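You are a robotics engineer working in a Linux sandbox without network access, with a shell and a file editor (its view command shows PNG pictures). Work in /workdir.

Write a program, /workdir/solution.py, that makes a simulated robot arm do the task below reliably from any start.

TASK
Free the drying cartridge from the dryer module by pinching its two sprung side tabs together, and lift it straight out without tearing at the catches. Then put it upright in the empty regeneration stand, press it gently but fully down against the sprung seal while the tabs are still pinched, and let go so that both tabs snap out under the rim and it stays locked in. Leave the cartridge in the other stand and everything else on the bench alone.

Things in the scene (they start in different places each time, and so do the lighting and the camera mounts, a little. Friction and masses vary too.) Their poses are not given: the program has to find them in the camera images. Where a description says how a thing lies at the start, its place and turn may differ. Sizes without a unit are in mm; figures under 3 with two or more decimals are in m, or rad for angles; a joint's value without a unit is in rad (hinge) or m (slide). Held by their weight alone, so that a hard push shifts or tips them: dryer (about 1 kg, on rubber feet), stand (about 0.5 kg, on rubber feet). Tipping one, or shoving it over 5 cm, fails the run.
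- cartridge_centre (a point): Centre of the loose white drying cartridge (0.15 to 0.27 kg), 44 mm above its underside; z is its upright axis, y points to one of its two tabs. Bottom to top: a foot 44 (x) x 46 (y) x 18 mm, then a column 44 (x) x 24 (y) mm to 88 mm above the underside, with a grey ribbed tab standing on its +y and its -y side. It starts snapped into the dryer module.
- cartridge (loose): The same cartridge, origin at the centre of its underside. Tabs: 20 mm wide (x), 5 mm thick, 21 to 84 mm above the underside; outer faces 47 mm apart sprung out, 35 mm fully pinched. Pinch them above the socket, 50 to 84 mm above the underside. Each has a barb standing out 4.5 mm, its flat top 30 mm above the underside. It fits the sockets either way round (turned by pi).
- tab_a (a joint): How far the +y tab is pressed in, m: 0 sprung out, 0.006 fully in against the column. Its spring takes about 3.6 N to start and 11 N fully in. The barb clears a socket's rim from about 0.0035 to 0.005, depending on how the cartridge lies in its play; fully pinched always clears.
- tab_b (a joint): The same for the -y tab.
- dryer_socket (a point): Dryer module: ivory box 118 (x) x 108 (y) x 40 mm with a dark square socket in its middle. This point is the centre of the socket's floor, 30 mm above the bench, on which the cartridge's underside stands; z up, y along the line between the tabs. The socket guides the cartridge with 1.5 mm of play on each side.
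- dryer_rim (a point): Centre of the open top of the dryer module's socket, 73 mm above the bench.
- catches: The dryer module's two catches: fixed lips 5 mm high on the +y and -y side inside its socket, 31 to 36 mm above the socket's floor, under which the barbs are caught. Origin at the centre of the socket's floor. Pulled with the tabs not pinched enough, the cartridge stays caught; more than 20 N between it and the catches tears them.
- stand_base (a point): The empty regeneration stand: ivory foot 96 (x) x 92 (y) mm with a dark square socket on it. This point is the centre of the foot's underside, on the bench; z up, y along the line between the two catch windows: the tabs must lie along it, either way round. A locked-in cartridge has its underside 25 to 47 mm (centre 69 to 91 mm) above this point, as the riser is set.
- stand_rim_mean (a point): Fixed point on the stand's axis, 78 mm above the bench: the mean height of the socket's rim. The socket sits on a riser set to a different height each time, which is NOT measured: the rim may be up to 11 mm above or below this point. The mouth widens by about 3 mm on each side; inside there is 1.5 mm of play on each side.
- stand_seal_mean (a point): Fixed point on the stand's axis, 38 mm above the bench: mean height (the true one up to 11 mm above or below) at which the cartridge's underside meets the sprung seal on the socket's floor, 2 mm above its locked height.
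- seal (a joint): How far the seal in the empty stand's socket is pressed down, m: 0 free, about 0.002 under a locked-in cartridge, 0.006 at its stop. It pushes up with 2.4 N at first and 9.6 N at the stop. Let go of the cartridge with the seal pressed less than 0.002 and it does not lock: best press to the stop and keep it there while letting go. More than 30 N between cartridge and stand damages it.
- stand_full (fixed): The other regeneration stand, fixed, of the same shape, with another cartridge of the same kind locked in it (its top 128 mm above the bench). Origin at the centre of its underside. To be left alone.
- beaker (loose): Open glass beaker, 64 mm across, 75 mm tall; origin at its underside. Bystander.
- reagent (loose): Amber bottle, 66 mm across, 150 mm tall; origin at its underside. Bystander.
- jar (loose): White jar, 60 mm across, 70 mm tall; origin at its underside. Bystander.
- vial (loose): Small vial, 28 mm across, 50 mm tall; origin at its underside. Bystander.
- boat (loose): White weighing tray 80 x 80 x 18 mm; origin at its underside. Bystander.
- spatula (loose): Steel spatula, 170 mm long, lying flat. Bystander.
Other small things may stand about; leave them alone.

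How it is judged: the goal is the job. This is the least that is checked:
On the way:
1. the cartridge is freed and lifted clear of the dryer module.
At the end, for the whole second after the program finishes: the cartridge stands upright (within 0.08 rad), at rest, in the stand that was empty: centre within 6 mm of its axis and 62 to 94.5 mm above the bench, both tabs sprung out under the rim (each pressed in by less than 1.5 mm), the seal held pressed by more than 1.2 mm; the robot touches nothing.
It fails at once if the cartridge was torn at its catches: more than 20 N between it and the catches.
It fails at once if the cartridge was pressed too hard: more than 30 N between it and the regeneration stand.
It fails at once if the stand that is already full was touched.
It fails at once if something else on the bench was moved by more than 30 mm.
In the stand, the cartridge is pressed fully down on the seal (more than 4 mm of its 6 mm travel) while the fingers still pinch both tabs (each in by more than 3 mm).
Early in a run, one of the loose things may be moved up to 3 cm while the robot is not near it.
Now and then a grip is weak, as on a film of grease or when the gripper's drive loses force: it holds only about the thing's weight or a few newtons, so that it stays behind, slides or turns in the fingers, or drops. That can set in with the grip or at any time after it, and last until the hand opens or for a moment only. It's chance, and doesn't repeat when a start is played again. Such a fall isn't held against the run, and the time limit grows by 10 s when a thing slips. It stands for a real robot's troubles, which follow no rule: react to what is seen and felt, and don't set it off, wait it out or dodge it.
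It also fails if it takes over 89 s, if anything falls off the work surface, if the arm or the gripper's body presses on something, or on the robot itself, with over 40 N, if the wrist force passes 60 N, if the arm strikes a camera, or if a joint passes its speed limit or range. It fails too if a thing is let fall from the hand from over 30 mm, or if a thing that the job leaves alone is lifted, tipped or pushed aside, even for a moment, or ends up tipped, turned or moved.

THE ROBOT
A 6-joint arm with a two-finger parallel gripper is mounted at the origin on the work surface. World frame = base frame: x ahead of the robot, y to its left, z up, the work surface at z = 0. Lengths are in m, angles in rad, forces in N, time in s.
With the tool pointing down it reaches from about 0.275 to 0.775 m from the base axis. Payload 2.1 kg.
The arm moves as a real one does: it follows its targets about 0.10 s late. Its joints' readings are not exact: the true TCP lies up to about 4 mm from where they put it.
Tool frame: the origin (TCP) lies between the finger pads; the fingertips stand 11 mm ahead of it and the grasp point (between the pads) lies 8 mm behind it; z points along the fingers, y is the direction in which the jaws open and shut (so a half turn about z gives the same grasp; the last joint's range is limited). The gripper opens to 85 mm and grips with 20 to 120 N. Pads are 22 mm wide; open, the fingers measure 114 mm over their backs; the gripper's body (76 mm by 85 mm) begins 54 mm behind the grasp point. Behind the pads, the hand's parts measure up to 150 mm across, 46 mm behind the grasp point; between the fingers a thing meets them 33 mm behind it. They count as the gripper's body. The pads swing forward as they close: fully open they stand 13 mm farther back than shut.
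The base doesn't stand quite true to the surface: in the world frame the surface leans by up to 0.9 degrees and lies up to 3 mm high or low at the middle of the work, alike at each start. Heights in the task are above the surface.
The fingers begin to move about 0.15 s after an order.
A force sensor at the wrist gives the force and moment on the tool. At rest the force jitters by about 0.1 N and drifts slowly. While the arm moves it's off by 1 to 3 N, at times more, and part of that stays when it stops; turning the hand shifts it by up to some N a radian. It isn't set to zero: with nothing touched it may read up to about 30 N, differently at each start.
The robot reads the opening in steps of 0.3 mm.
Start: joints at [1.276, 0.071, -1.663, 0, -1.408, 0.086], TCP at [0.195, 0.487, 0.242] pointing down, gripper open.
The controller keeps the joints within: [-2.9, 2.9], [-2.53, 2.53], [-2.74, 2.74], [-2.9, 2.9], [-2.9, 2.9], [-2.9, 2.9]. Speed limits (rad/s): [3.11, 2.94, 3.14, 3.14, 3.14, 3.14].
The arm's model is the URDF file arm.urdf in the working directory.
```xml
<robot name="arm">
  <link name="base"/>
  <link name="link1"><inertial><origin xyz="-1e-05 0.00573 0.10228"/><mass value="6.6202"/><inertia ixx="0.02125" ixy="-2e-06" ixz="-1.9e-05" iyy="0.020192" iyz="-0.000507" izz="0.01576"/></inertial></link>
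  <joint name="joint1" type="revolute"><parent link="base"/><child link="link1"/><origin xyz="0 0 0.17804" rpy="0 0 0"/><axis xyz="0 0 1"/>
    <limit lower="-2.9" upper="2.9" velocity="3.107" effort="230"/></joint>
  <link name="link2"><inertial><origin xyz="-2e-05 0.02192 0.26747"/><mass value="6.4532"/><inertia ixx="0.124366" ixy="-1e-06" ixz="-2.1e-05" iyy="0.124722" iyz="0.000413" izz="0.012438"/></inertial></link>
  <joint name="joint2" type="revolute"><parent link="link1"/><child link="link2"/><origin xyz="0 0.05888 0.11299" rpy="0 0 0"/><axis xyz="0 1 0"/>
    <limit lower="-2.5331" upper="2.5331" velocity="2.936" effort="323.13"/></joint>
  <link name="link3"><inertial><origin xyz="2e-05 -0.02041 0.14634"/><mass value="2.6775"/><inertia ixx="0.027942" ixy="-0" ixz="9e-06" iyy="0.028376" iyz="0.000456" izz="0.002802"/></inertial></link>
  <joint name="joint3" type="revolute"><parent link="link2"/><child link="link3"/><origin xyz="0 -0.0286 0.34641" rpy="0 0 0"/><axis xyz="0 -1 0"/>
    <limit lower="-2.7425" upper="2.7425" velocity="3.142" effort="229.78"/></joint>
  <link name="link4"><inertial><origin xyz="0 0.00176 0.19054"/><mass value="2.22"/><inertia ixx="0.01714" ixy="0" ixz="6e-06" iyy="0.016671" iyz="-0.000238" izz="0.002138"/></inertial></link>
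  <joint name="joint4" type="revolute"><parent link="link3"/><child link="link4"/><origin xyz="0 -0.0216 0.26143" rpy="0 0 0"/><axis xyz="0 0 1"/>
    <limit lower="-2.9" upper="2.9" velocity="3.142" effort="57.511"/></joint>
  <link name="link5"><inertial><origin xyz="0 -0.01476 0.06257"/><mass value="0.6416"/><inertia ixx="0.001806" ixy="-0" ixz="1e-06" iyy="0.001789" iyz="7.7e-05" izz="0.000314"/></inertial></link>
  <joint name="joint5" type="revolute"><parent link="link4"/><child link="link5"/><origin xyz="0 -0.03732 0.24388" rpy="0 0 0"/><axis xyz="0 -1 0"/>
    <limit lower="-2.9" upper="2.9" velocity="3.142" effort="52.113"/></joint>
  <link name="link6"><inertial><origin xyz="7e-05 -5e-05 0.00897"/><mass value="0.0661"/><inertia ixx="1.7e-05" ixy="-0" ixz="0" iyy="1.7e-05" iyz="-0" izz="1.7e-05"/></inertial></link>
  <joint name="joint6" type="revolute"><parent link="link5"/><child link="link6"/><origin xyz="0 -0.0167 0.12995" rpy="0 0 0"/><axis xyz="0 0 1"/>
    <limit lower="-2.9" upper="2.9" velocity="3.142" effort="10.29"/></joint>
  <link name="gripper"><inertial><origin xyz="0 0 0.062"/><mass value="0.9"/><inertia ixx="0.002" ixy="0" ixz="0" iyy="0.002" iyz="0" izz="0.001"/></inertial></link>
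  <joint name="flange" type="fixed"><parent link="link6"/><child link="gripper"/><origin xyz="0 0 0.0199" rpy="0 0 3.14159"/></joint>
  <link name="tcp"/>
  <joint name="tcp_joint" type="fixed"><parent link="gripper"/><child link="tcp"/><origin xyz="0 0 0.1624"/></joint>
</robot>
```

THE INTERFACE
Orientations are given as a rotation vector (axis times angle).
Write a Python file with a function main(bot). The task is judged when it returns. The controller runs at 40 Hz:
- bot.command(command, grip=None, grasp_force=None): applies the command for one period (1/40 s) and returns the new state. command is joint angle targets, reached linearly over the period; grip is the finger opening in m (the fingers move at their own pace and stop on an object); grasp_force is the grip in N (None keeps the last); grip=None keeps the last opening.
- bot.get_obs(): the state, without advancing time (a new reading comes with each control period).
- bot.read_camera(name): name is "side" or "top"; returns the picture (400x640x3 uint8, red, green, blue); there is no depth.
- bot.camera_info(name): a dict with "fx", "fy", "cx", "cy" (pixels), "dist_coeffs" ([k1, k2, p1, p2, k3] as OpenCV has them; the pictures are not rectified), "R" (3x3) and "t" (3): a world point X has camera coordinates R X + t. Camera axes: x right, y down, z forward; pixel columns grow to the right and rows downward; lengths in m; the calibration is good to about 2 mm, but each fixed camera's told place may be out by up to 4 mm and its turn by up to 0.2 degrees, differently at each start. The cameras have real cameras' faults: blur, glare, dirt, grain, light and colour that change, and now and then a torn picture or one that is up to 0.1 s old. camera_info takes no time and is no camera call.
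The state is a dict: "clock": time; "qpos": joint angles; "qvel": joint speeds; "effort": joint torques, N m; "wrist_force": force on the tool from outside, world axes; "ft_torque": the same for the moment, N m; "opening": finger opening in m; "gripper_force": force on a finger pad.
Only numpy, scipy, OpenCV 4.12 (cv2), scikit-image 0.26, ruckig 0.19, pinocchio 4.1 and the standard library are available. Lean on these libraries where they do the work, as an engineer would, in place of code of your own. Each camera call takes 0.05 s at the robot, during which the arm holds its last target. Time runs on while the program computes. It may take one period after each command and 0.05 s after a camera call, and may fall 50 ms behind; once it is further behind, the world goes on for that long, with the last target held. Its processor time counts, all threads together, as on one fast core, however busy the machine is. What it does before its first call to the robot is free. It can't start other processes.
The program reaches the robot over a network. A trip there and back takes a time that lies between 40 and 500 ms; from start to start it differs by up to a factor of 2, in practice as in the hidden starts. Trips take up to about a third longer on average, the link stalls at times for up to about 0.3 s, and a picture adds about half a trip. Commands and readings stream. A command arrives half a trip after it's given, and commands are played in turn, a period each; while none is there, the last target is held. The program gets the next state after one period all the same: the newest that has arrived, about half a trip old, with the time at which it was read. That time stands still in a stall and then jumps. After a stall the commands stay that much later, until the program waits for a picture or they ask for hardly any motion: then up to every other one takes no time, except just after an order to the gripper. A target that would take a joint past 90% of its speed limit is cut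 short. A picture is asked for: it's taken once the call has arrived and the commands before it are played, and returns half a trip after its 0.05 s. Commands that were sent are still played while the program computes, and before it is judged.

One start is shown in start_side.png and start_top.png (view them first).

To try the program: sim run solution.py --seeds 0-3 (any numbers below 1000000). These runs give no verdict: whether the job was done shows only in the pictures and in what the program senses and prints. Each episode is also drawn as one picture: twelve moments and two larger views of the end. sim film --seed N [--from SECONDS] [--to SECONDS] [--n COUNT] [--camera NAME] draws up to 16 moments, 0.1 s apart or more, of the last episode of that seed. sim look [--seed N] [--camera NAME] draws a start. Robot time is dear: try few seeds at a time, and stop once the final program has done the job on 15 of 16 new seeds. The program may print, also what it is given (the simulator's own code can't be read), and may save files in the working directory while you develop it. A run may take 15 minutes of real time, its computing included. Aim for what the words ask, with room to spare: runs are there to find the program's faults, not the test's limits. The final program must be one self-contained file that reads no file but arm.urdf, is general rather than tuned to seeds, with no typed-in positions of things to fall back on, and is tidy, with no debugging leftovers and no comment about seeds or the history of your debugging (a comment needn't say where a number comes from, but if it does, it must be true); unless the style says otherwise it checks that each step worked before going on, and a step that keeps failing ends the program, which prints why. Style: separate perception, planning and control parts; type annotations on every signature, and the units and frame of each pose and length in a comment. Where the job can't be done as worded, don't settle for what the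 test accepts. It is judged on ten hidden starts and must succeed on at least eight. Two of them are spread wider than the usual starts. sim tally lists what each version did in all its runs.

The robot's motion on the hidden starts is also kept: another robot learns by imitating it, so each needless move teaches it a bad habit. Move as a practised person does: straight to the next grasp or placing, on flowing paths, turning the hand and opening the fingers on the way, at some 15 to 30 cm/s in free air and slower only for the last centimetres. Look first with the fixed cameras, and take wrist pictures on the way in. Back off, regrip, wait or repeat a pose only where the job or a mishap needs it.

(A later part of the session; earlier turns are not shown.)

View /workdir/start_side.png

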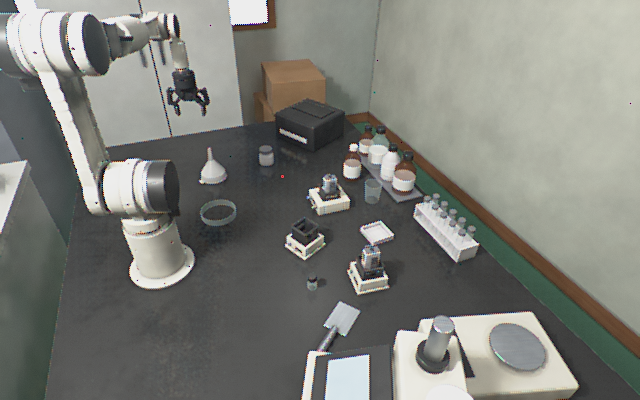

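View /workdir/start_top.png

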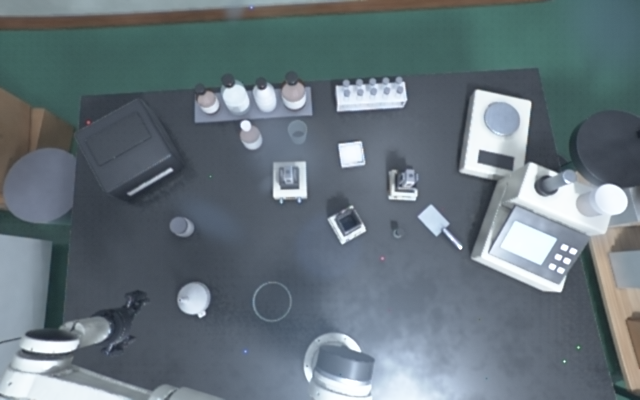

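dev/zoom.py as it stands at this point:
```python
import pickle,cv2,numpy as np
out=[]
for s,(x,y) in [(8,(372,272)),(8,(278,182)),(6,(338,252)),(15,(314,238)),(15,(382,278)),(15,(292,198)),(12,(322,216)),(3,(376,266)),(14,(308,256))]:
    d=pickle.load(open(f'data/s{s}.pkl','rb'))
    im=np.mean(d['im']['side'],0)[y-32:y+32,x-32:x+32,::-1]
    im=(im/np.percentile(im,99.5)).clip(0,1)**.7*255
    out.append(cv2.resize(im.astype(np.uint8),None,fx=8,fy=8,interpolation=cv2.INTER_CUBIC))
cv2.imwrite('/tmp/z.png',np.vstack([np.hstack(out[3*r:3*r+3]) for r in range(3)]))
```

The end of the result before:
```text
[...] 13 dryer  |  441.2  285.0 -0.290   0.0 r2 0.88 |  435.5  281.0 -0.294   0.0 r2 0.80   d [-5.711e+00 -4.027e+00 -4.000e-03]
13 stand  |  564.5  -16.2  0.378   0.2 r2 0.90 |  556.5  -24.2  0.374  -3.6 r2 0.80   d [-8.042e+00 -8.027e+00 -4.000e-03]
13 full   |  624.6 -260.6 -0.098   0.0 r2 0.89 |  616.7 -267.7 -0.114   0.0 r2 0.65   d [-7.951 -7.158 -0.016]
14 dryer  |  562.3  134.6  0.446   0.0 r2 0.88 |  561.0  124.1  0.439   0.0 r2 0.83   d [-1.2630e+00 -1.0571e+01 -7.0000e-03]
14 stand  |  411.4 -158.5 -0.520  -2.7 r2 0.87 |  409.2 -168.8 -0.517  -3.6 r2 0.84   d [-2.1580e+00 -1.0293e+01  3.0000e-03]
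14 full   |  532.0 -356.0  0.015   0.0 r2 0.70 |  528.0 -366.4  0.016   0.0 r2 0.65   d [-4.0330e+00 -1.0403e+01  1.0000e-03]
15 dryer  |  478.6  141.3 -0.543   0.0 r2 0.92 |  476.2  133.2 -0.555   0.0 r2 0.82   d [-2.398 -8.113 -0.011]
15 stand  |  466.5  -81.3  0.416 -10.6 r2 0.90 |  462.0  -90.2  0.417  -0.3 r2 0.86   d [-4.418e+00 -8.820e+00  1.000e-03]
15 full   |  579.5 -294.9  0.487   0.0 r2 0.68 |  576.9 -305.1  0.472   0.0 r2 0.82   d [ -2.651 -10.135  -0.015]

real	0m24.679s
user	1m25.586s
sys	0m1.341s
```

```bash
cd /workdir; mkdir -p parts; cat > parts/a_head.py <<'E'
"""Move the drying cartridge from the dryer module into the empty regeneration stand.

Units are m, rad, N and s, and the frame is the robot's base frame ("world"),
unless a comment says otherwise.

Perception  draws box models of the things and fits them to the camera pictures.
Planning    turns the poses found into hand poses and overlapping smooth strokes.
Control     streams the strokes and does the pinch, the press and the release by feel.
"""
from __future__ import annotations

import itertools
from collections import deque
from collections.abc import Callable, Sequence
from dataclasses import dataclass, replace
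from typing import Any

import cv2
import numpy as np
import pinocchio as pin
from scipy.optimize import least_squares
from scipy.spatial.transform import Rotation

cv2.setNumThreads(1)

Array = np.ndarray
MM = 1e-3
UP = np.array([0.0, 0.0, 1.0])

# Heights above the bench, m.
DRYER_FLOOR = 0.030
DRYER_RIM = 0.073
STAND_RIM = 0.078       # with the riser at its mean
STAND_SEAL = 0.038      # with the riser at its mean
RISER_RANGE = 0.011     # either way from the mean
FULL_STAND_TOP = 0.128

# The cartridge and the seal: lengths in m, forces in N.
CARTRIDGE_HEIGHT = 0.088
TABS_OUT = 0.047
TABS_IN = 0.035
TAB_PRELOAD = 3.6
TAB_RATE = (11.0 - TAB_PRELOAD) / 0.006     # N/m
SOCKET_PLAY = 0.0015
SEAL_TRAVEL = 0.006
SEAL_PRELOAD = 2.4
SEAL_AT_STOP = 9.6
SEAL_RATE = (SEAL_AT_STOP - SEAL_PRELOAD) / SEAL_TRAVEL     # N/m


class Failure(Exception):
    """A step keeps failing; the message says why."""


def turn(yaw: float, pitch: float = 0.0) -> Array:
    """Rotation by pitch about y and then by yaw about the vertical (rad)."""
    cz, sz, cy, sy = np.cos(yaw), np.sin(yaw), np.cos(pitch), np.sin(pitch)
    return np.array([[cz * cy, -sz, cz * sy], [sz * cy, cz, sz * sy], [-sy, 0.0, cy]])


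def nearest_half_turn(angle: float, reference: float) -> float:
    """The angle plus the multiple of pi that brings it nearest the reference (rad)."""
    return angle + np.pi * round((reference - angle) / np.pi)


E
cat > parts/b_models.py <<'E'
# ======================================================================================
# Perception: models
# ======================================================================================

# A face is four corners (mm, the thing's own frame, counter-clockwise from outside) and a
# nominal brightness. A model lists its faces so that later ones hide earlier ones.
Face = tuple[list[tuple[float, float, float]], float]
BENCH, IVORY, WHITE, GREY, DARK, BLACK = 0.3, 1.0, 0.7, 0.45, 0.25, 0.1


def lid(sx: float, sy: float, z: float, shade: float, x: float = 0, y: float = 0) -> list[Face]:
    """An upward rectangle, sx by sy, centred on (x, y, z); mm."""
    signs = ((-1, -1), (1, -1), (1, 1), (-1, 1))
    return [([(x + i * sx / 2, y + j * sy / 2, z) for i, j in signs], shade)]


def walls(sx: float, sy: float, z0: float, z1: float, shade: float,
          x: float = 0, y: float = 0) -> list[Face]:
    """The -y, +x, +y and -x sides of an upright box; mm."""
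    low, high = lid(sx, sy, z0, 0, x, y)[0][0], lid(sx, sy, z1, 0, x, y)[0][0]
    return [([low[k - 1], low[k], high[k], high[k - 1]], shade) for k in (1, 2, 3, 0)]


def box(sx: float, sy: float, z0: float, z1: float, shade: float,
        x: float = 0, y: float = 0) -> list[Face]:
    """An upright box whose sides are a little darker than its top; mm."""
    return walls(sx, sy, z0, z1, 0.72 * shade, x, y) + lid(sx, sy, z1, shade, x, y)


def label(x: float, y0: float, y1: float, z0: float, z1: float) -> list[Face]:
    """A dark patch that faces -x; mm."""
    return [([(x, y1, z0), (x, y0, z0), (x, y0, z1), (x, y1, z1)], 0.8 * DARK)]


def inward(faces: list[Face]) -> list[Face]:
    """The same faces as seen from the other side."""
    return [(corners[::-1], shade) for corners, shade in faces]


def column_faces(base: float, cut: float) -> list[Face]:
    """The part above height cut of a cartridge whose underside is at height base; mm."""
    return (box(20, 5, cut, base + 84, GREY, y=21) + box(44, 24, cut, base + 88, WHITE)
            + lid(9, 9, base + 89, 0.35) + label(-22, -5, 5, base + 58, base + 82)
            + box(20, 5, cut, base + 84, GREY, y=-21))


def dryer_faces() -> list[Face]:
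    """The dryer module with the cartridge in it; mm, origin on the bench under its socket."""
    return (box(118, 108, 4, 40, IVORY) + label(-59, -14, 14, 22, 27)
            + box(18, 9, 18, 26, WHITE, -68, 30) + box(18, 9, 18, 26, WHITE, -68, -30)
            + box(67, 62, 40, 73, DARK) + column_faces(30, 73))


def stand_foot_faces() -> list[Face]:
    """A stand's ivory plate and collar; mm, origin on the bench under its socket."""
    return box(96, 92, 5, 10, IVORY) + box(84, 84, 10, 46, IVORY) + label(-42, -27, 2, 23, 29)


def empty_stand_faces(riser: float) -> list[Face]:
    """The empty stand, its socket raised by riser from the mean; mm."""
    rim = STAND_RIM / MM + riser
    outer, mouth = lid(64, 64, rim, 0)[0][0], lid(52, 54, rim, 0)[0][0]
    ring = [([outer[k - 1], outer[k], mouth[k], mouth[k - 1]], 0.28) for k in range(4)]
    return (stand_foot_faces() + lid(52, 54, rim, 0.08)
            + inward(walls(52, 54, rim - 28, rim, 0.12))
            + inward(walls(45, 54, rim - 28, rim - 16, 0.3)[::2])
            + walls(64, 64, 46, rim, 0.15) + ring)


def full_stand_faces() -> list[Face]:
    """The stand that already holds a cartridge; mm."""
    return stand_foot_faces() + box(64, 64, 46, 82, DARK) + column_faces(40, 82)


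@dataclass(frozen=True)
class Shape:
    """Faces to draw: corners (n, 4, 3) in m, and brightness (n + 1) with the bench's first."""
    corners: Array
    shades: Array

    @staticmethod
    def of(faces: list[Face]) -> Shape:
        return Shape(np.array([f[0] for f in faces], float) * MM,
                     np.array([BENCH] + [f[1] for f in faces]))

    def placed(self, origin: Array, rotation: Array) -> Shape:
        """The shape with its origin (m) and axes put into the world."""
        return Shape(self.corners @ rotation.T + origin, self.shades)

    def behind(self, other: Shape) -> Shape:
        """Both shapes, the other one drawn over this one."""
        return Shape(np.concatenate([self.corners, other.corners]),
                     np.concatenate([self.shades, other.shades[1:]]))


DRYER = Shape.of(dryer_faces())
FULL_STAND = Shape.of(full_stand_faces())


def empty_stand(riser: float) -> Shape:
    """The empty stand, its socket raised by riser (m) from the mean."""
    return Shape.of(empty_stand_faces(riser / MM))


E
cat > parts/c_fit.py <<'E'
# ======================================================================================
# Perception: fitting a model to a picture
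# ======================================================================================

OVERSAMPLE = 4
SHADE_TIE = 0.15    # how firmly the faces' brightness is tied to the nominal pattern


@dataclass(frozen=True)
class Camera:
    """A fixed camera: a world point X (m) has camera coordinates rotation @ X + shift."""
    matrix: Array
    distortion: Array
    rotation: Array
    shift: Array

    @staticmethod
    def of(info: dict[str, Any]) -> Camera:
        matrix = np.array([[info["fx"], 0, info["cx"]], [0, info["fy"], info["cy"]], [0, 0, 1.0]])
        return Camera(matrix, np.array(info["dist_coeffs"], float),
                      np.array(info["R"], float), np.array(info["t"], float))

    @property
    def centre(self) -> Array:
        """Where the camera is (m, world)."""
        return -self.rotation.T @ self.shift

    def project(self, points: Array) -> Array:
        """Pixels (..., 2) of world points (..., 3) in m."""
        local = points.reshape(-1, 3) @ self.rotation.T + self.shift
        pixels = cv2.projectPoints(local, np.zeros(3), np.zeros(3), self.matrix, self.distortion)[0]
        return pixels.reshape(*points.shape[:-1], 2)

    def slide(self, point: Array, pixels: Array) -> Array:
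        """The level displacement (m, world) that moves a point's image by so many pixels."""
        target = (self.project(point) + pixels).reshape(1, 1, 2)
        ray = self.rotation.T @ [*cv2.undistortPoints(target, self.matrix, self.distortion).ravel(), 1]
        return self.centre + ray * (point[2] - self.centre[2]) / ray[2] - point

    def corrected(self, error: Array) -> Camera:
        """The camera turned by error[:3] (rad) and shifted by error[3:] (m) in its own frame."""
        extra = Rotation.from_rotvec(error[:3]).as_matrix()
        return replace(self, rotation=extra @ self.rotation, shift=extra @ self.shift + error[3:])


@dataclass(frozen=True)
class View:
    """A grey picture (0 to 1) and the camera that took it."""
    camera: Camera
    grey: Array


def band_pass(image: Array, blur: float) -> Array:
    """Keeps edges; drops grain (below blur, px) and most of the uneven light."""
    return cv2.GaussianBlur(image, (0, 0), blur) - 0.8 * cv2.GaussianBlur(image, (0, 0), 3.0)


class Window:
    """The part of a picture around a shape, in which shapes can be drawn."""

    def __init__(self, camera: Camera, shape: Shape, margin: int,
                 oversample: int = OVERSAMPLE) -> None:
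        pixels = camera.project(shape.corners).reshape(-1, 2)
        self.camera, self.oversample = camera, oversample
        self.corner = np.floor(pixels.min(0)).astype(int) - margin      # px: column, row
        self.size = np.ceil(pixels.max(0)).astype(int) + margin + 1 - self.corner

    def cut(self, image: Array, extra: int = 0) -> Array:
        """The window's part of an image, with extra px all round."""
        return cv2.getRectSubPix(image, (self.size + 2 * extra).tolist(),
                                 (self.corner + (self.size - 1) / 2).tolist())

    def face_numbers(self, shape: Shape) -> Array:
        """Oversampled map of the face seen at each place; 0 is the bench."""
        pixels = self.camera.project(shape.corners)
        a, b = pixels[:, 2] - pixels[:, 0], pixels[:, 3] - pixels[:, 1]
        fixed = np.round(((pixels - self.corner + 0.5) * self.oversample - 0.5) * 16).astype(np.int32)
        numbers = np.zeros(self.size[::-1] * self.oversample, np.uint8)
        for k in np.flatnonzero(a[:, 0] * b[:, 1] < a[:, 1] * b[:, 0]):
            cv2.fillConvexPoly(numbers, fixed[k], int(k + 1), cv2.LINE_8, 4)
        return numbers

    def draw(self, shape: Shape, shades: Array) -> Array:
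        """The shape with the given brightness of bench and faces."""
        table = np.zeros(256, np.float32)
        table[:len(shades)] = shades
        return cv2.resize(cv2.LUT(self.face_numbers(shape), table), self.size.tolist(),
                          interpolation=cv2.INTER_AREA)

    def coverage(self, shape: Shape) -> Array:
        """The share of each pixel that the bench and each face cover: (rows, columns, n + 1)."""
        numbers, count = self.face_numbers(shape), len(shape.shades)
        rows, columns = (np.arange(n) // self.oversample for n in numbers.shape)
        bins = (rows[:, None] * self.size[0] + columns) * count + numbers
        shares = np.bincount(bins.ravel(), minlength=self.size.prod() * count)
        return shares.reshape(*self.size[::-1], count).astype(np.float32) / self.oversample ** 2


def search(view: View, shape: Shape, reach: int) -> tuple[float, Array]:
    """Best correlation with the shape within reach px, and the level move to there (m, world)."""
    window = Window(view.camera, shape, 3, oversample=2)
    scores = cv2.matchTemplate(band_pass(window.cut(view.grey, reach), 0.7),
                               band_pass(window.draw(shape, shape.shades), 1.1),
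                               cv2.TM_CCOEFF_NORMED)
    _, score, _, where = cv2.minMaxLoc(scores)
    return score, view.camera.slide(shape.corners.mean((0, 1)), np.array(where) - reach)


class Comparison:
    """A shape laid over a picture, with each face given the brightness that suits best."""

    def __init__(self, view: View, window: Window, shape: Shape) -> None:
        self.window = window
        cover = window.coverage(shape)
        self.mask = cv2.dilate((cover[..., 0] < 0.9).astype(np.uint8), np.ones((5, 5))) > 0
        visible = np.flatnonzero(cover.any((0, 1)))
        seen = band_pass(window.cut(view.grey), 0.6)[self.mask].astype(float)
        self.basis = band_pass(np.ascontiguousarray(cover[..., visible]), 1.05)[self.mask].astype(float)
        pattern = np.c_[np.ones(len(shape.shades)), shape.shades]
        to_pattern = np.linalg.pinv(pattern[visible])
        self.tie = SHADE_TIE * (np.eye(len(visible)) - pattern[visible] @ to_pattern)
        self.weights = np.ones(len(seen))
        for _ in range(3):
            shades = self.best_shades(seen)
            self.residual = seen - self.basis @ shades
            self.noise = 1.5 * np.median(np.abs(self.residual)) + 1e-3
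            self.weights = 1 / (1 + (self.residual / (2.5 * self.noise)) ** 2)
        self.shades = pattern @ to_pattern @ shades
        self.shades[visible] = shades
        misfit = self.residual @ self.residual + shades @ self.tie @ shades
        self.quality = float(1 - misfit / (len(seen) * seen.var() + 1e-9))    # 1 is perfect

    def best_shades(self, values: Array) -> Array:
        weighted = self.basis.T * self.weights
        return np.linalg.solve(weighted @ self.basis + self.tie, weighted @ values)

    def change(self, before: Shape, after: Shape) -> Array:
        """How the compared pixels change between two shapes, beyond what brightness explains."""
        difference = self.window.draw(after, self.shades) - self.window.draw(before, self.shades)
        values = band_pass(difference, 1.05)[self.mask].astype(float)
        return values - self.basis @ self.best_shades(values)


def quality_of(view: View, shape: Shape) -> float:
    """The share of the picture's edges around a shape that the shape explains."""
    return Comparison(view, Window(view.camera, shape, 6), shape).quality


def fit(view: View, build: Callable[[Array], Shape], start: Array, steps: Array,
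        rounds: int = 6) -> tuple[Array, float]:
    """Gauss-Newton fit of build's parameters; returns them and the fit's quality.

    A step is a change that moves edges by some tenths of a pixel; 0 keeps a parameter fixed.
    """
    values = np.array(start, float)
    probes = np.diag(steps)[np.flatnonzero(steps)]
    window = Window(view.camera, build(values), 7)
    for _ in range(rounds):
        comparison = Comparison(view, window, build(values))
        slopes = np.array([comparison.change(build(values - p), build(values + p)) / 2 for p in probes])
        weighted = slopes * comparison.weights / comparison.noise ** 2
        update = np.linalg.solve(weighted @ slopes.T + 0.05 * np.eye(len(probes)),
                                 weighted @ comparison.residual)
        values += np.clip(1.3 * update, -3, 3) @ probes
        if np.abs(update).max() < 0.12:
            break
    return values, comparison.quality


E
cat > parts/d_scene.py <<'E'
# ======================================================================================
# Perception: the scene
# ======================================================================================

KINDS = ("dryer", "empty stand", "full stand")
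GOOD_FIT = 0.45                 # least quality of a fit that is believed
CAMERA_TURN_SIGMA = 0.002       # rad
CAMERA_SHIFT_SIGMA = 0.0025     # m
PIXEL_SIGMA = {"top": 0.15, "side": 0.3}
MOVED = 0.003                   # m: a thing seen this far from its last place has been moved


@dataclass(frozen=True)
class Thing:
    """The dryer or a stand: the point on the bench under its socket (m, world), its yaw (rad)
    and, for the empty stand, how far the riser is above its mean (m)."""
    kind: str
    base: Array
    yaw: float
    riser: float = 0.0

    def shape(self) -> Shape:
        own = {"dryer": DRYER, "full stand": FULL_STAND}.get(self.kind) or empty_stand(self.riser)
        return own.placed(self.base, turn(self.yaw))

    def changed(self, by: Sequence[float]) -> Thing:
        """The thing moved by (x, y) in m, turned by by[2] rad, its riser raised by by[3] m."""
        return Thing(self.kind, self.base + [by[0], by[1], 0], self.yaw + by[2], self.riser + by[3])


def refine(view: View, thing: Thing, reach: int, with_riser: bool = False) -> tuple[Thing, float]:
    """The thing as one view shows it within reach px of where it is expected, and the quality."""
    if reach:
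        thing = replace(thing, base=thing.base + search(view, thing.shape(), reach)[1])
    steps = np.array([MM, MM, 0.02, 2 * MM * with_riser])
    change, quality = fit(view, lambda by: thing.changed(by).shape(), np.zeros(4), steps)
    return thing.changed(change), quality


def candidates(top: View, kind: str) -> list[tuple[float, Thing]]:
    """The best few places for a kind of thing within the arm's reach, with their scores."""
    found = []
    for x, y, yaw in itertools.product((0.35, 0.51, 0.67), np.arange(-0.4, 0.41, 0.16),
                                       np.radians(np.arange(-36, 45, 18))):
        guess = Thing(kind, np.array([x, y, 0.0]), yaw)
        score, move = search(top, guess.shape(), 31)
        found.append((score, replace(guess, base=guess.base + move)))
    best: list[tuple[float, Thing]] = []
    for score, thing in sorted(found, key=lambda pair: -pair[0]):
        if len(best) < 4 and all(np.linalg.norm(thing.base - t.base) > 0.04 for _, t in best):
            best.append((score, thing))
    return best


def detect(top: View) -> list[Thing]:
    """Rough poses of the three things: the best-scoring choice in which none overlap."""
    choices = [choice for choice in itertools.product(*(candidates(top, kind) for kind in KINDS))
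               if all(np.linalg.norm(a.base - b.base) > 0.09
                      for (_, a), (_, b) in itertools.combinations(choice, 2))]
    if not choices:
        return []
    return [thing for _, thing in max(choices, key=lambda choice: sum(s for s, _ in choice))]


def measure(views: dict[str, View], rough: Thing) -> dict[str, tuple[Thing, float]]:
    """A thing's pose and fit quality in each view, its quarter turn and riser settled."""
    top, side = views["top"], views["side"]
    above, _ = refine(top, rough, 0)
    aside = replace(above, base=above.base + search(side, above.shape(), 9)[1])
    if rough.kind == "empty stand":
        aside, _ = refine(side, aside, 0)
        aside = max((replace(aside, riser=r) for r in np.linspace(-RISER_RANGE, RISER_RANGE, 7)),
                    key=lambda thing: quality_of(side, thing.shape()))
        above = replace(above, riser=aside.riser)

    def misfit(angle: float) -> float:
        return sum(np.log(1 - quality_of(view, thing.changed((0, 0, angle, 0)).shape()))
                   for view, thing in ((top, above), (side, aside)))

    quarter = (0, 0, min(np.arange(-1, 3) * np.pi / 2, key=misfit), 0)
    from_side = refine(side, aside.changed(quarter), 0, with_riser=rough.kind == "empty stand")
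    from_top = refine(top, replace(above.changed(quarter), riser=from_side[0].riser), 0)
    return {"top": from_top, "side": from_side}


def adjust(cameras: dict[str, Camera], seen: list[dict[str, tuple[Thing, float]]]
           ) -> tuple[dict[str, Camera], list[Thing]]:
    """The likeliest cameras and things, given both views and how far each may be out."""
    names, eye_level = list(cameras), 0.04 * UP
    pixels = {n: cameras[n].project(np.array([s[n][0].base for s in seen]) + eye_level) for n in names}
    trust = {n: np.array([[1.0 if s[n][1] > GOOD_FIT else 0.02] for s in seen]) for n in names}
    rough = np.array([s["top"][0].base[:2] for s in seen])
    sigmas = np.r_[np.tile(np.repeat([CAMERA_TURN_SIGMA, CAMERA_SHIFT_SIGMA], 3), 2), 0.003, 0.008, 0.008]

    def unpack(x: Array) -> tuple[dict[str, Camera], Array]:
        errors, places = x[:15] * sigmas, rough + x[15:].reshape(-1, 2) * MM
        bench = errors[12] + (places - rough.mean(0)) @ errors[13:]     # a height and two slopes
        return ({n: cameras[n].corrected(errors[6 * k:6 * k + 6]) for k, n in enumerate(names)},
                np.c_[places, bench])

    def residuals(x: Array) -> Array:
        true, bases = unpack(x)
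        return np.concatenate([x[:15]] + [
            ((true[n].project(bases + eye_level) - pixels[n]) * trust[n] / PIXEL_SIGMA[n]).ravel()
            for n in names])

    true, bases = unpack(least_squares(residuals, np.zeros(15 + rough.size), method="lm", ftol=1e-4).x)
    return true, [Thing(s["top"][0].kind, base, s["top"][0].yaw, s["side"][0].riser)
                  for s, base in zip(seen, bases)]


E
cat > dev/tperc.py <<'E'
import sys,pickle,time,types; import numpy as np
src=''.join(open(f'/workdir/parts/{n}.py').read() for n in('a_head','b_models','c_fit','d_scene'))
S=types.ModuleType('S'); sys.modules['S']=S; exec(src,S.__dict__)
np.set_printoptions(suppress=True,precision=1,linewidth=200)
def gray(im): return im.astype(np.float32)@np.float32([.3,.5,.2])/255
for s in range(16):
  d=pickle.load(open(f'data/s{s}.pkl','rb')); cams={c:S.Camera.of(d['info'][c]) for c in('top','side')}
  for k in range(2):
    views={c:S.View(cams[c],gray(d['im'][c][k])) for c in cams}
    t=time.time(); r=S.detect(views['top']); t1=time.time(); seen=[S.measure(views,x) for x in r]; t2=time.time(); tc,th=S.adjust(cams,seen); t3=time.time()
    line=f'{s:2d} t {t1-t:.2f} {t2-t1:.2f} {t3-t2:.2f}'
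    for m,x in zip(seen,th):
        mf=[sum(np.log(1-S.quality_of(views[c],m[c][0].changed((0,0,a*np.pi/2,0)).shape())) for c in cams) for a in range(4)]
        line+=f' | {x.base*1e3} {x.yaw:.3f} {m["side"][0].yaw-x.yaw:.3f} q {m["top"][1]:.2f} {m["side"][1]:.2f} m {min(mf[1],mf[3])-mf[0]:.2f}'
    print(line,f'h {th[1].riser*1e3:.1f}')
E
export OMP_NUM_THREADS=1 OPENBLAS_NUM_THREADS=1; python3 dev/tperc.py
```

```text
 0 t 0.51 0.58 0.04 | [486.3 264.1  -0.5] -0.578 0.003 q 0.86 0.72 m 1.56 | [ 600.  -226.3   -3.4] -0.600 -0.001 q 0.92 0.82 m 0.71 | [471.3  36.9  -1.9] -0.399 0.023 q 0.83 0.81 m 0.49 h -10.0
 0 t 0.53 0.59 0.05 | [486.2 264.1  -0.5] -0.583 0.006 q 0.85 0.72 m 1.58 | [ 600.  -226.2   -3.4] -0.600 -0.002 q 0.92 0.82 m 0.71 | [471.2  37.   -1.9] -0.399 0.021 q 0.83 0.81 m 0.53 h -10.0
 1 t 0.55 0.60 0.05 | [441.1 356.2  -1.8] 0.537 -0.006 q 0.92 0.74 m 1.93 | [483.9 -34.4  -4.2] 0.049 -0.012 q 0.93 0.81 m 0.82 | [ 580.5 -192.7   -5.2] -0.048 -0.016 q 0.91 0.64 m 0.57 h 2.6
 1 t 0.51 0.52 0.05 | [441.1 356.   -1.7] 0.537 -0.001 q 0.92 0.74 m 1.88 | [483.9 -34.4  -4.2] 0.050 -0.011 q 0.93 0.80 m 0.79 | [ 580.5 -192.7   -5.3] -0.048 -0.016 q 0.91 0.65 m 0.56 h 2.6
 2 t 0.53 0.56 0.03 | [531.3 137.6  -0.5] -0.491 -0.003 q 0.90 0.72 m 1.44 | [ 521.  -356.7   -0.4] -0.411 -0.015 q 0.90 0.77 m 0.41 | [ 402.  -148.3   -1.1] 0.164 -0.016 q 0.87 0.60 m 0.53 h 9.9
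 2 t 0.48 0.63 0.03 | [531.4 137.5  -0.5] -0.491 -0.002 q 0.90 0.72 m 1.42 | [ 521.  -356.7   -0.5] -0.410 -0.016 q 0.91 0.77 m 0.36 | [ 402.1 -148.4   -1.1] 0.164 -0.019 q 0.86 0.60 m 0.53 h 9.9
 3 t 0.70 0.74 0.04 | [543.8 146.1  -1.6] 0.096 -0.004 q 0.85 0.67 m 1.39 | [ 559.9 -274.8   -1.7] 0.028 -0.027 q 0.84 0.67 m 0.57 | [ 468.5 -100.    -1.9] 0.546 0.016 q 0.85 0.57 m 0.53 h 10.4
 3 t 0.54 0.85 0.04 | [543.5 146.   -1.7] 0.098 -0.004 q 0.85 0.67 m 1.45 | [ 559.7 -274.8   -1.6] 0.029 -0.024 q 0.84 0.67 m 0.56 | [ 468.4 -100.    -1.9] 0.545 0.018 q 0.85 0.57 m 0.54 h 10.3
 4 t 0.56 0.54 0.06 | [498.6 125.   -0.3] -0.507 0.010 q 0.93 0.81 m 2.13 | [ 468.5 -101.8   -1.1] -0.040 0.012 q 0.89 0.85 m 0.61 | [ 550.3 -294.7   -1.9] -0.156 -0.000 q 0.87 0.79 m 0.28 h 0.1
 4 t 0.56 0.53 0.05 | [498.7 124.9  -0.3] -0.507 0.007 q 0.94 0.81 m 2.19 | [ 468.5 -101.7   -1.2] -0.040 0.012 q 0.88 0.85 m 0.58 | [ 550.3 -294.6   -1.9] -0.159 0.003 q 0.87 0.79 m 0.32 h -0.2
 5 t 0.54 0.55 0.05 | [481.1 321.5   0.5] -0.264 -0.002 q 0.85 0.72 m 1.55 | [ 585.8 -309.8   -2.3] -0.319 -0.001 q 0.94 0.83 m 0.81 | [453.5 -93.3  -1.9] 0.411 0.003 q 0.86 0.71 m 0.58 h 4.9
 5 t 0.53 0.58 0.05 | [481.1 321.6   0.5] -0.264 -0.002 q 0.85 0.72 m 1.56 | [ 585.7 -309.8   -2.2] -0.319 0.001 q 0.94 0.83 m 0.78 | [453.5 -93.2  -1.9] 0.411 0.005 q 0.86 0.70 m 0.58 h 4.9
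 6 t 0.53 0.56 0.04 | [579.1 274.5  -0.1] -0.145 -0.003 q 0.92 0.84 m 2.11 | [ 496.1 -181.4   -0.9] 0.414 0.008 q 0.89 0.83 m 0.69 | [426.8 -27.2  -1. ] 0.352 -0.007 q 0.85 0.78 m 0.66 h -1.6
 6 t 0.55 0.61 0.04 | [579.2 274.5  -0.1] -0.145 -0.007 q 0.91 0.84 m 2.07 | [ 496.1 -181.4   -0.9] 0.414 0.008 q 0.89 0.83 m 0.66 | [426.9 -27.2  -0.9] 0.353 -0.011 q 0.86 0.77 m 0.70 h -1.6
 7 t 0.54 0.65 0.04 | [538.9 319.4   0.5] -0.320 -0.013 q 0.82 0.82 m 1.52 | [504.8 -65.7  -1.3] -0.262 -0.003 q 0.85 0.73 m 0.42 | [ 581.7 -273.8   -2. ] 0.062 0.016 q 0.83 0.59 m 0.29 h 12.1
 7 t 0.54 0.70 0.04 | [539.3 319.5   0.4] -0.319 -0.013 q 0.83 0.82 m 1.52 | [504.8 -65.6  -1.3] -0.261 -0.002 q 0.85 0.74 m 0.42 | [ 581.7 -273.8   -1.9] 0.059 0.018 q 0.83 0.59 m 0.29 h 12.1
 8 t 0.56 0.67 0.05 | [455.3 274.7  -1.9] 0.345 0.009 q 0.89 0.84 m 1.88 | [ 557.  -291.1   -2.5] -0.301 0.006 q 0.88 0.90 m 0.47 | [443.  -68.3  -2.4] -0.105 0.009 q 0.85 0.80 m 0.38 h 7.0
 8 t 0.56 0.64 0.05 | [455.3 274.6  -1.8] 0.343 0.007 q 0.90 0.84 m 1.97 | [ 557.  -291.1   -2.5] -0.300 0.004 q 0.88 0.90 m 0.52 | [443.  -68.2  -2.4] -0.103 0.003 q 0.85 0.80 m 0.35 h 7.1
 9 t 0.59 0.66 0.05 | [633.8 238.7  -0.1] 0.329 0.008 q 0.77 0.72 m 1.16 | [ 601.9 -179.8   -2.2] 2.620 -0.010 q 0.91 0.82 m 0.48 | [492.9   4.8  -1.9] 0.341 0.002 q 0.80 0.68 m 0.38 h -5.0
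 9 t 0.59 0.63 0.06 | [633.9 238.8  -0.1] 0.329 0.007 q 0.79 0.73 m 1.19 | [ 602.2 -179.7   -2.2] 2.624 -0.013 q 0.90 0.82 m 0.56 | [492.9   5.   -1.9] 0.346 -0.007 q 0.82 0.67 m 0.43 h -4.9
10 t 0.57 0.62 0.04 | [524.8 145.4   1. ] -0.421 -0.002 q 0.89 0.80 m 1.91 | [443.3  -1.7  -0.2] -0.190 -0.010 q 0.90 0.81 m 0.48 | [ 561.3 -226.2   -1.4] 0.527 -0.005 q 0.87 0.73 m 0.55 h 12.1
10 t 0.50 0.51 0.03 | [525.  145.5   1. ] -0.420 -0.002 q 0.89 0.80 m 1.93 | [443.4  -1.7  -0.2] -0.189 -0.011 q 0.90 0.81 m 0.46 | [ 561.3 -226.2   -1.3] 0.529 -0.009 q 0.88 0.74 m 0.53 h 12.3
11 t 0.51 0.73 0.05 | [565.1 249.6   0.4] -0.563 -0.008 q 0.81 0.84 m 1.89 | [493.9 -13.6  -0.5] 0.000 0.015 q 0.89 0.89 m 0.50 | [ 586.8 -240.8   -1.2] 0.347 0.003 q 0.79 0.74 m 0.58 h 5.3
11 t 0.53 0.60 0.04 | [564.5 249.9   0.3] -0.565 -0.004 q 0.86 0.84 m 2.03 | [493.8 -14.   -0.3] 0.007 0.007 q 0.83 0.91 m 0.29 | [ 586.5 -240.8   -0.9] 0.342 0.009 q 0.75 0.75 m 0.38 h 4.7
12 t 0.46 0.55 0.04 | [544.9 370.8  -0.4] -0.380 0.007 q 0.87 0.85 m 2.11 | [525.1  10.1  -1.1] 0.034 0.020 q 0.86 0.87 m 0.12 | [ 587.1 -232.9   -1.6] -0.070 0.024 q 0.73 0.74 m 0.20 h 13.7
12 t 0.45 0.52 0.05 | [544.9 370.8  -0.4] -0.381 0.009 q 0.87 0.85 m 2.10 | [525.2  10.1  -1.1] 0.036 0.017 q 0.86 0.86 m 0.11 | [ 587.  -233.1   -1.6] -0.069 0.019 q 0.73 0.73 m 0.20 h 13.8
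13 t 0.44 0.48 0.03 | [438.6 283.6   0.3] -0.290 -0.002 q 0.87 0.79 m 1.86 | [562.2 -17.6  -1.8] 0.380 -0.003 q 0.89 0.79 m 0.48 | [ 622.6 -262.4   -3.4] 3.044 -0.016 q 0.90 0.63 m 0.33 h -3.4
13 t 0.43 0.50 0.03 | [438.6 283.7   0.3] -0.289 -0.002 q 0.88 0.79 m 1.90 | [562.3 -17.5  -1.8] 0.378 -0.002 q 0.89 0.78 m 0.45 | [ 622.6 -262.4   -3.4] 3.043 -0.015 q 0.89 0.63 m 0.37 h -3.4
14 t 0.43 0.49 0.03 | [562.4 132.2  -1.2] 0.444 -0.003 q 0.88 0.82 m 2.08 | [ 411.1 -161.4   -2.5] -0.521 0.003 q 0.86 0.86 m 0.30 | [ 531.8 -359.6   -3.4] 3.152 0.004 q 0.72 0.60 m 0.27 h 9.1
14 t 0.44 0.51 0.03 | [562.1 131.9  -1.1] 0.443 -0.003 q 0.88 0.82 m 2.16 | [ 411.  -161.6   -2.5] -0.519 0.002 q 0.87 0.86 m 0.28 | [ 531.7 -359.7   -3.4] 0.008 0.008 q 0.70 0.64 m 0.26 h 9.1
15 t 0.44 0.50 0.04 | [478.2 138.3  -1.1] -0.542 -0.013 q 0.91 0.82 m 2.10 | [466.  -84.4  -2. ] 0.417 0.001 q 0.88 0.84 m 0.33 | [ 579.8 -299.8   -3. ] 0.486 -0.020 q 0.66 0.82 m 0.31 h -0.3
15 t 0.43 0.55 0.04 | [478.2 138.3  -1. ] -0.543 -0.010 q 0.91 0.82 m 2.14 | [466.  -84.5  -2.1] 0.415 0.001 q 0.88 0.85 m 0.32 | [ 579.9 -299.7   -3.1] 0.479 -0.011 q 0.66 0.81 m 0.33 h -0.0
```

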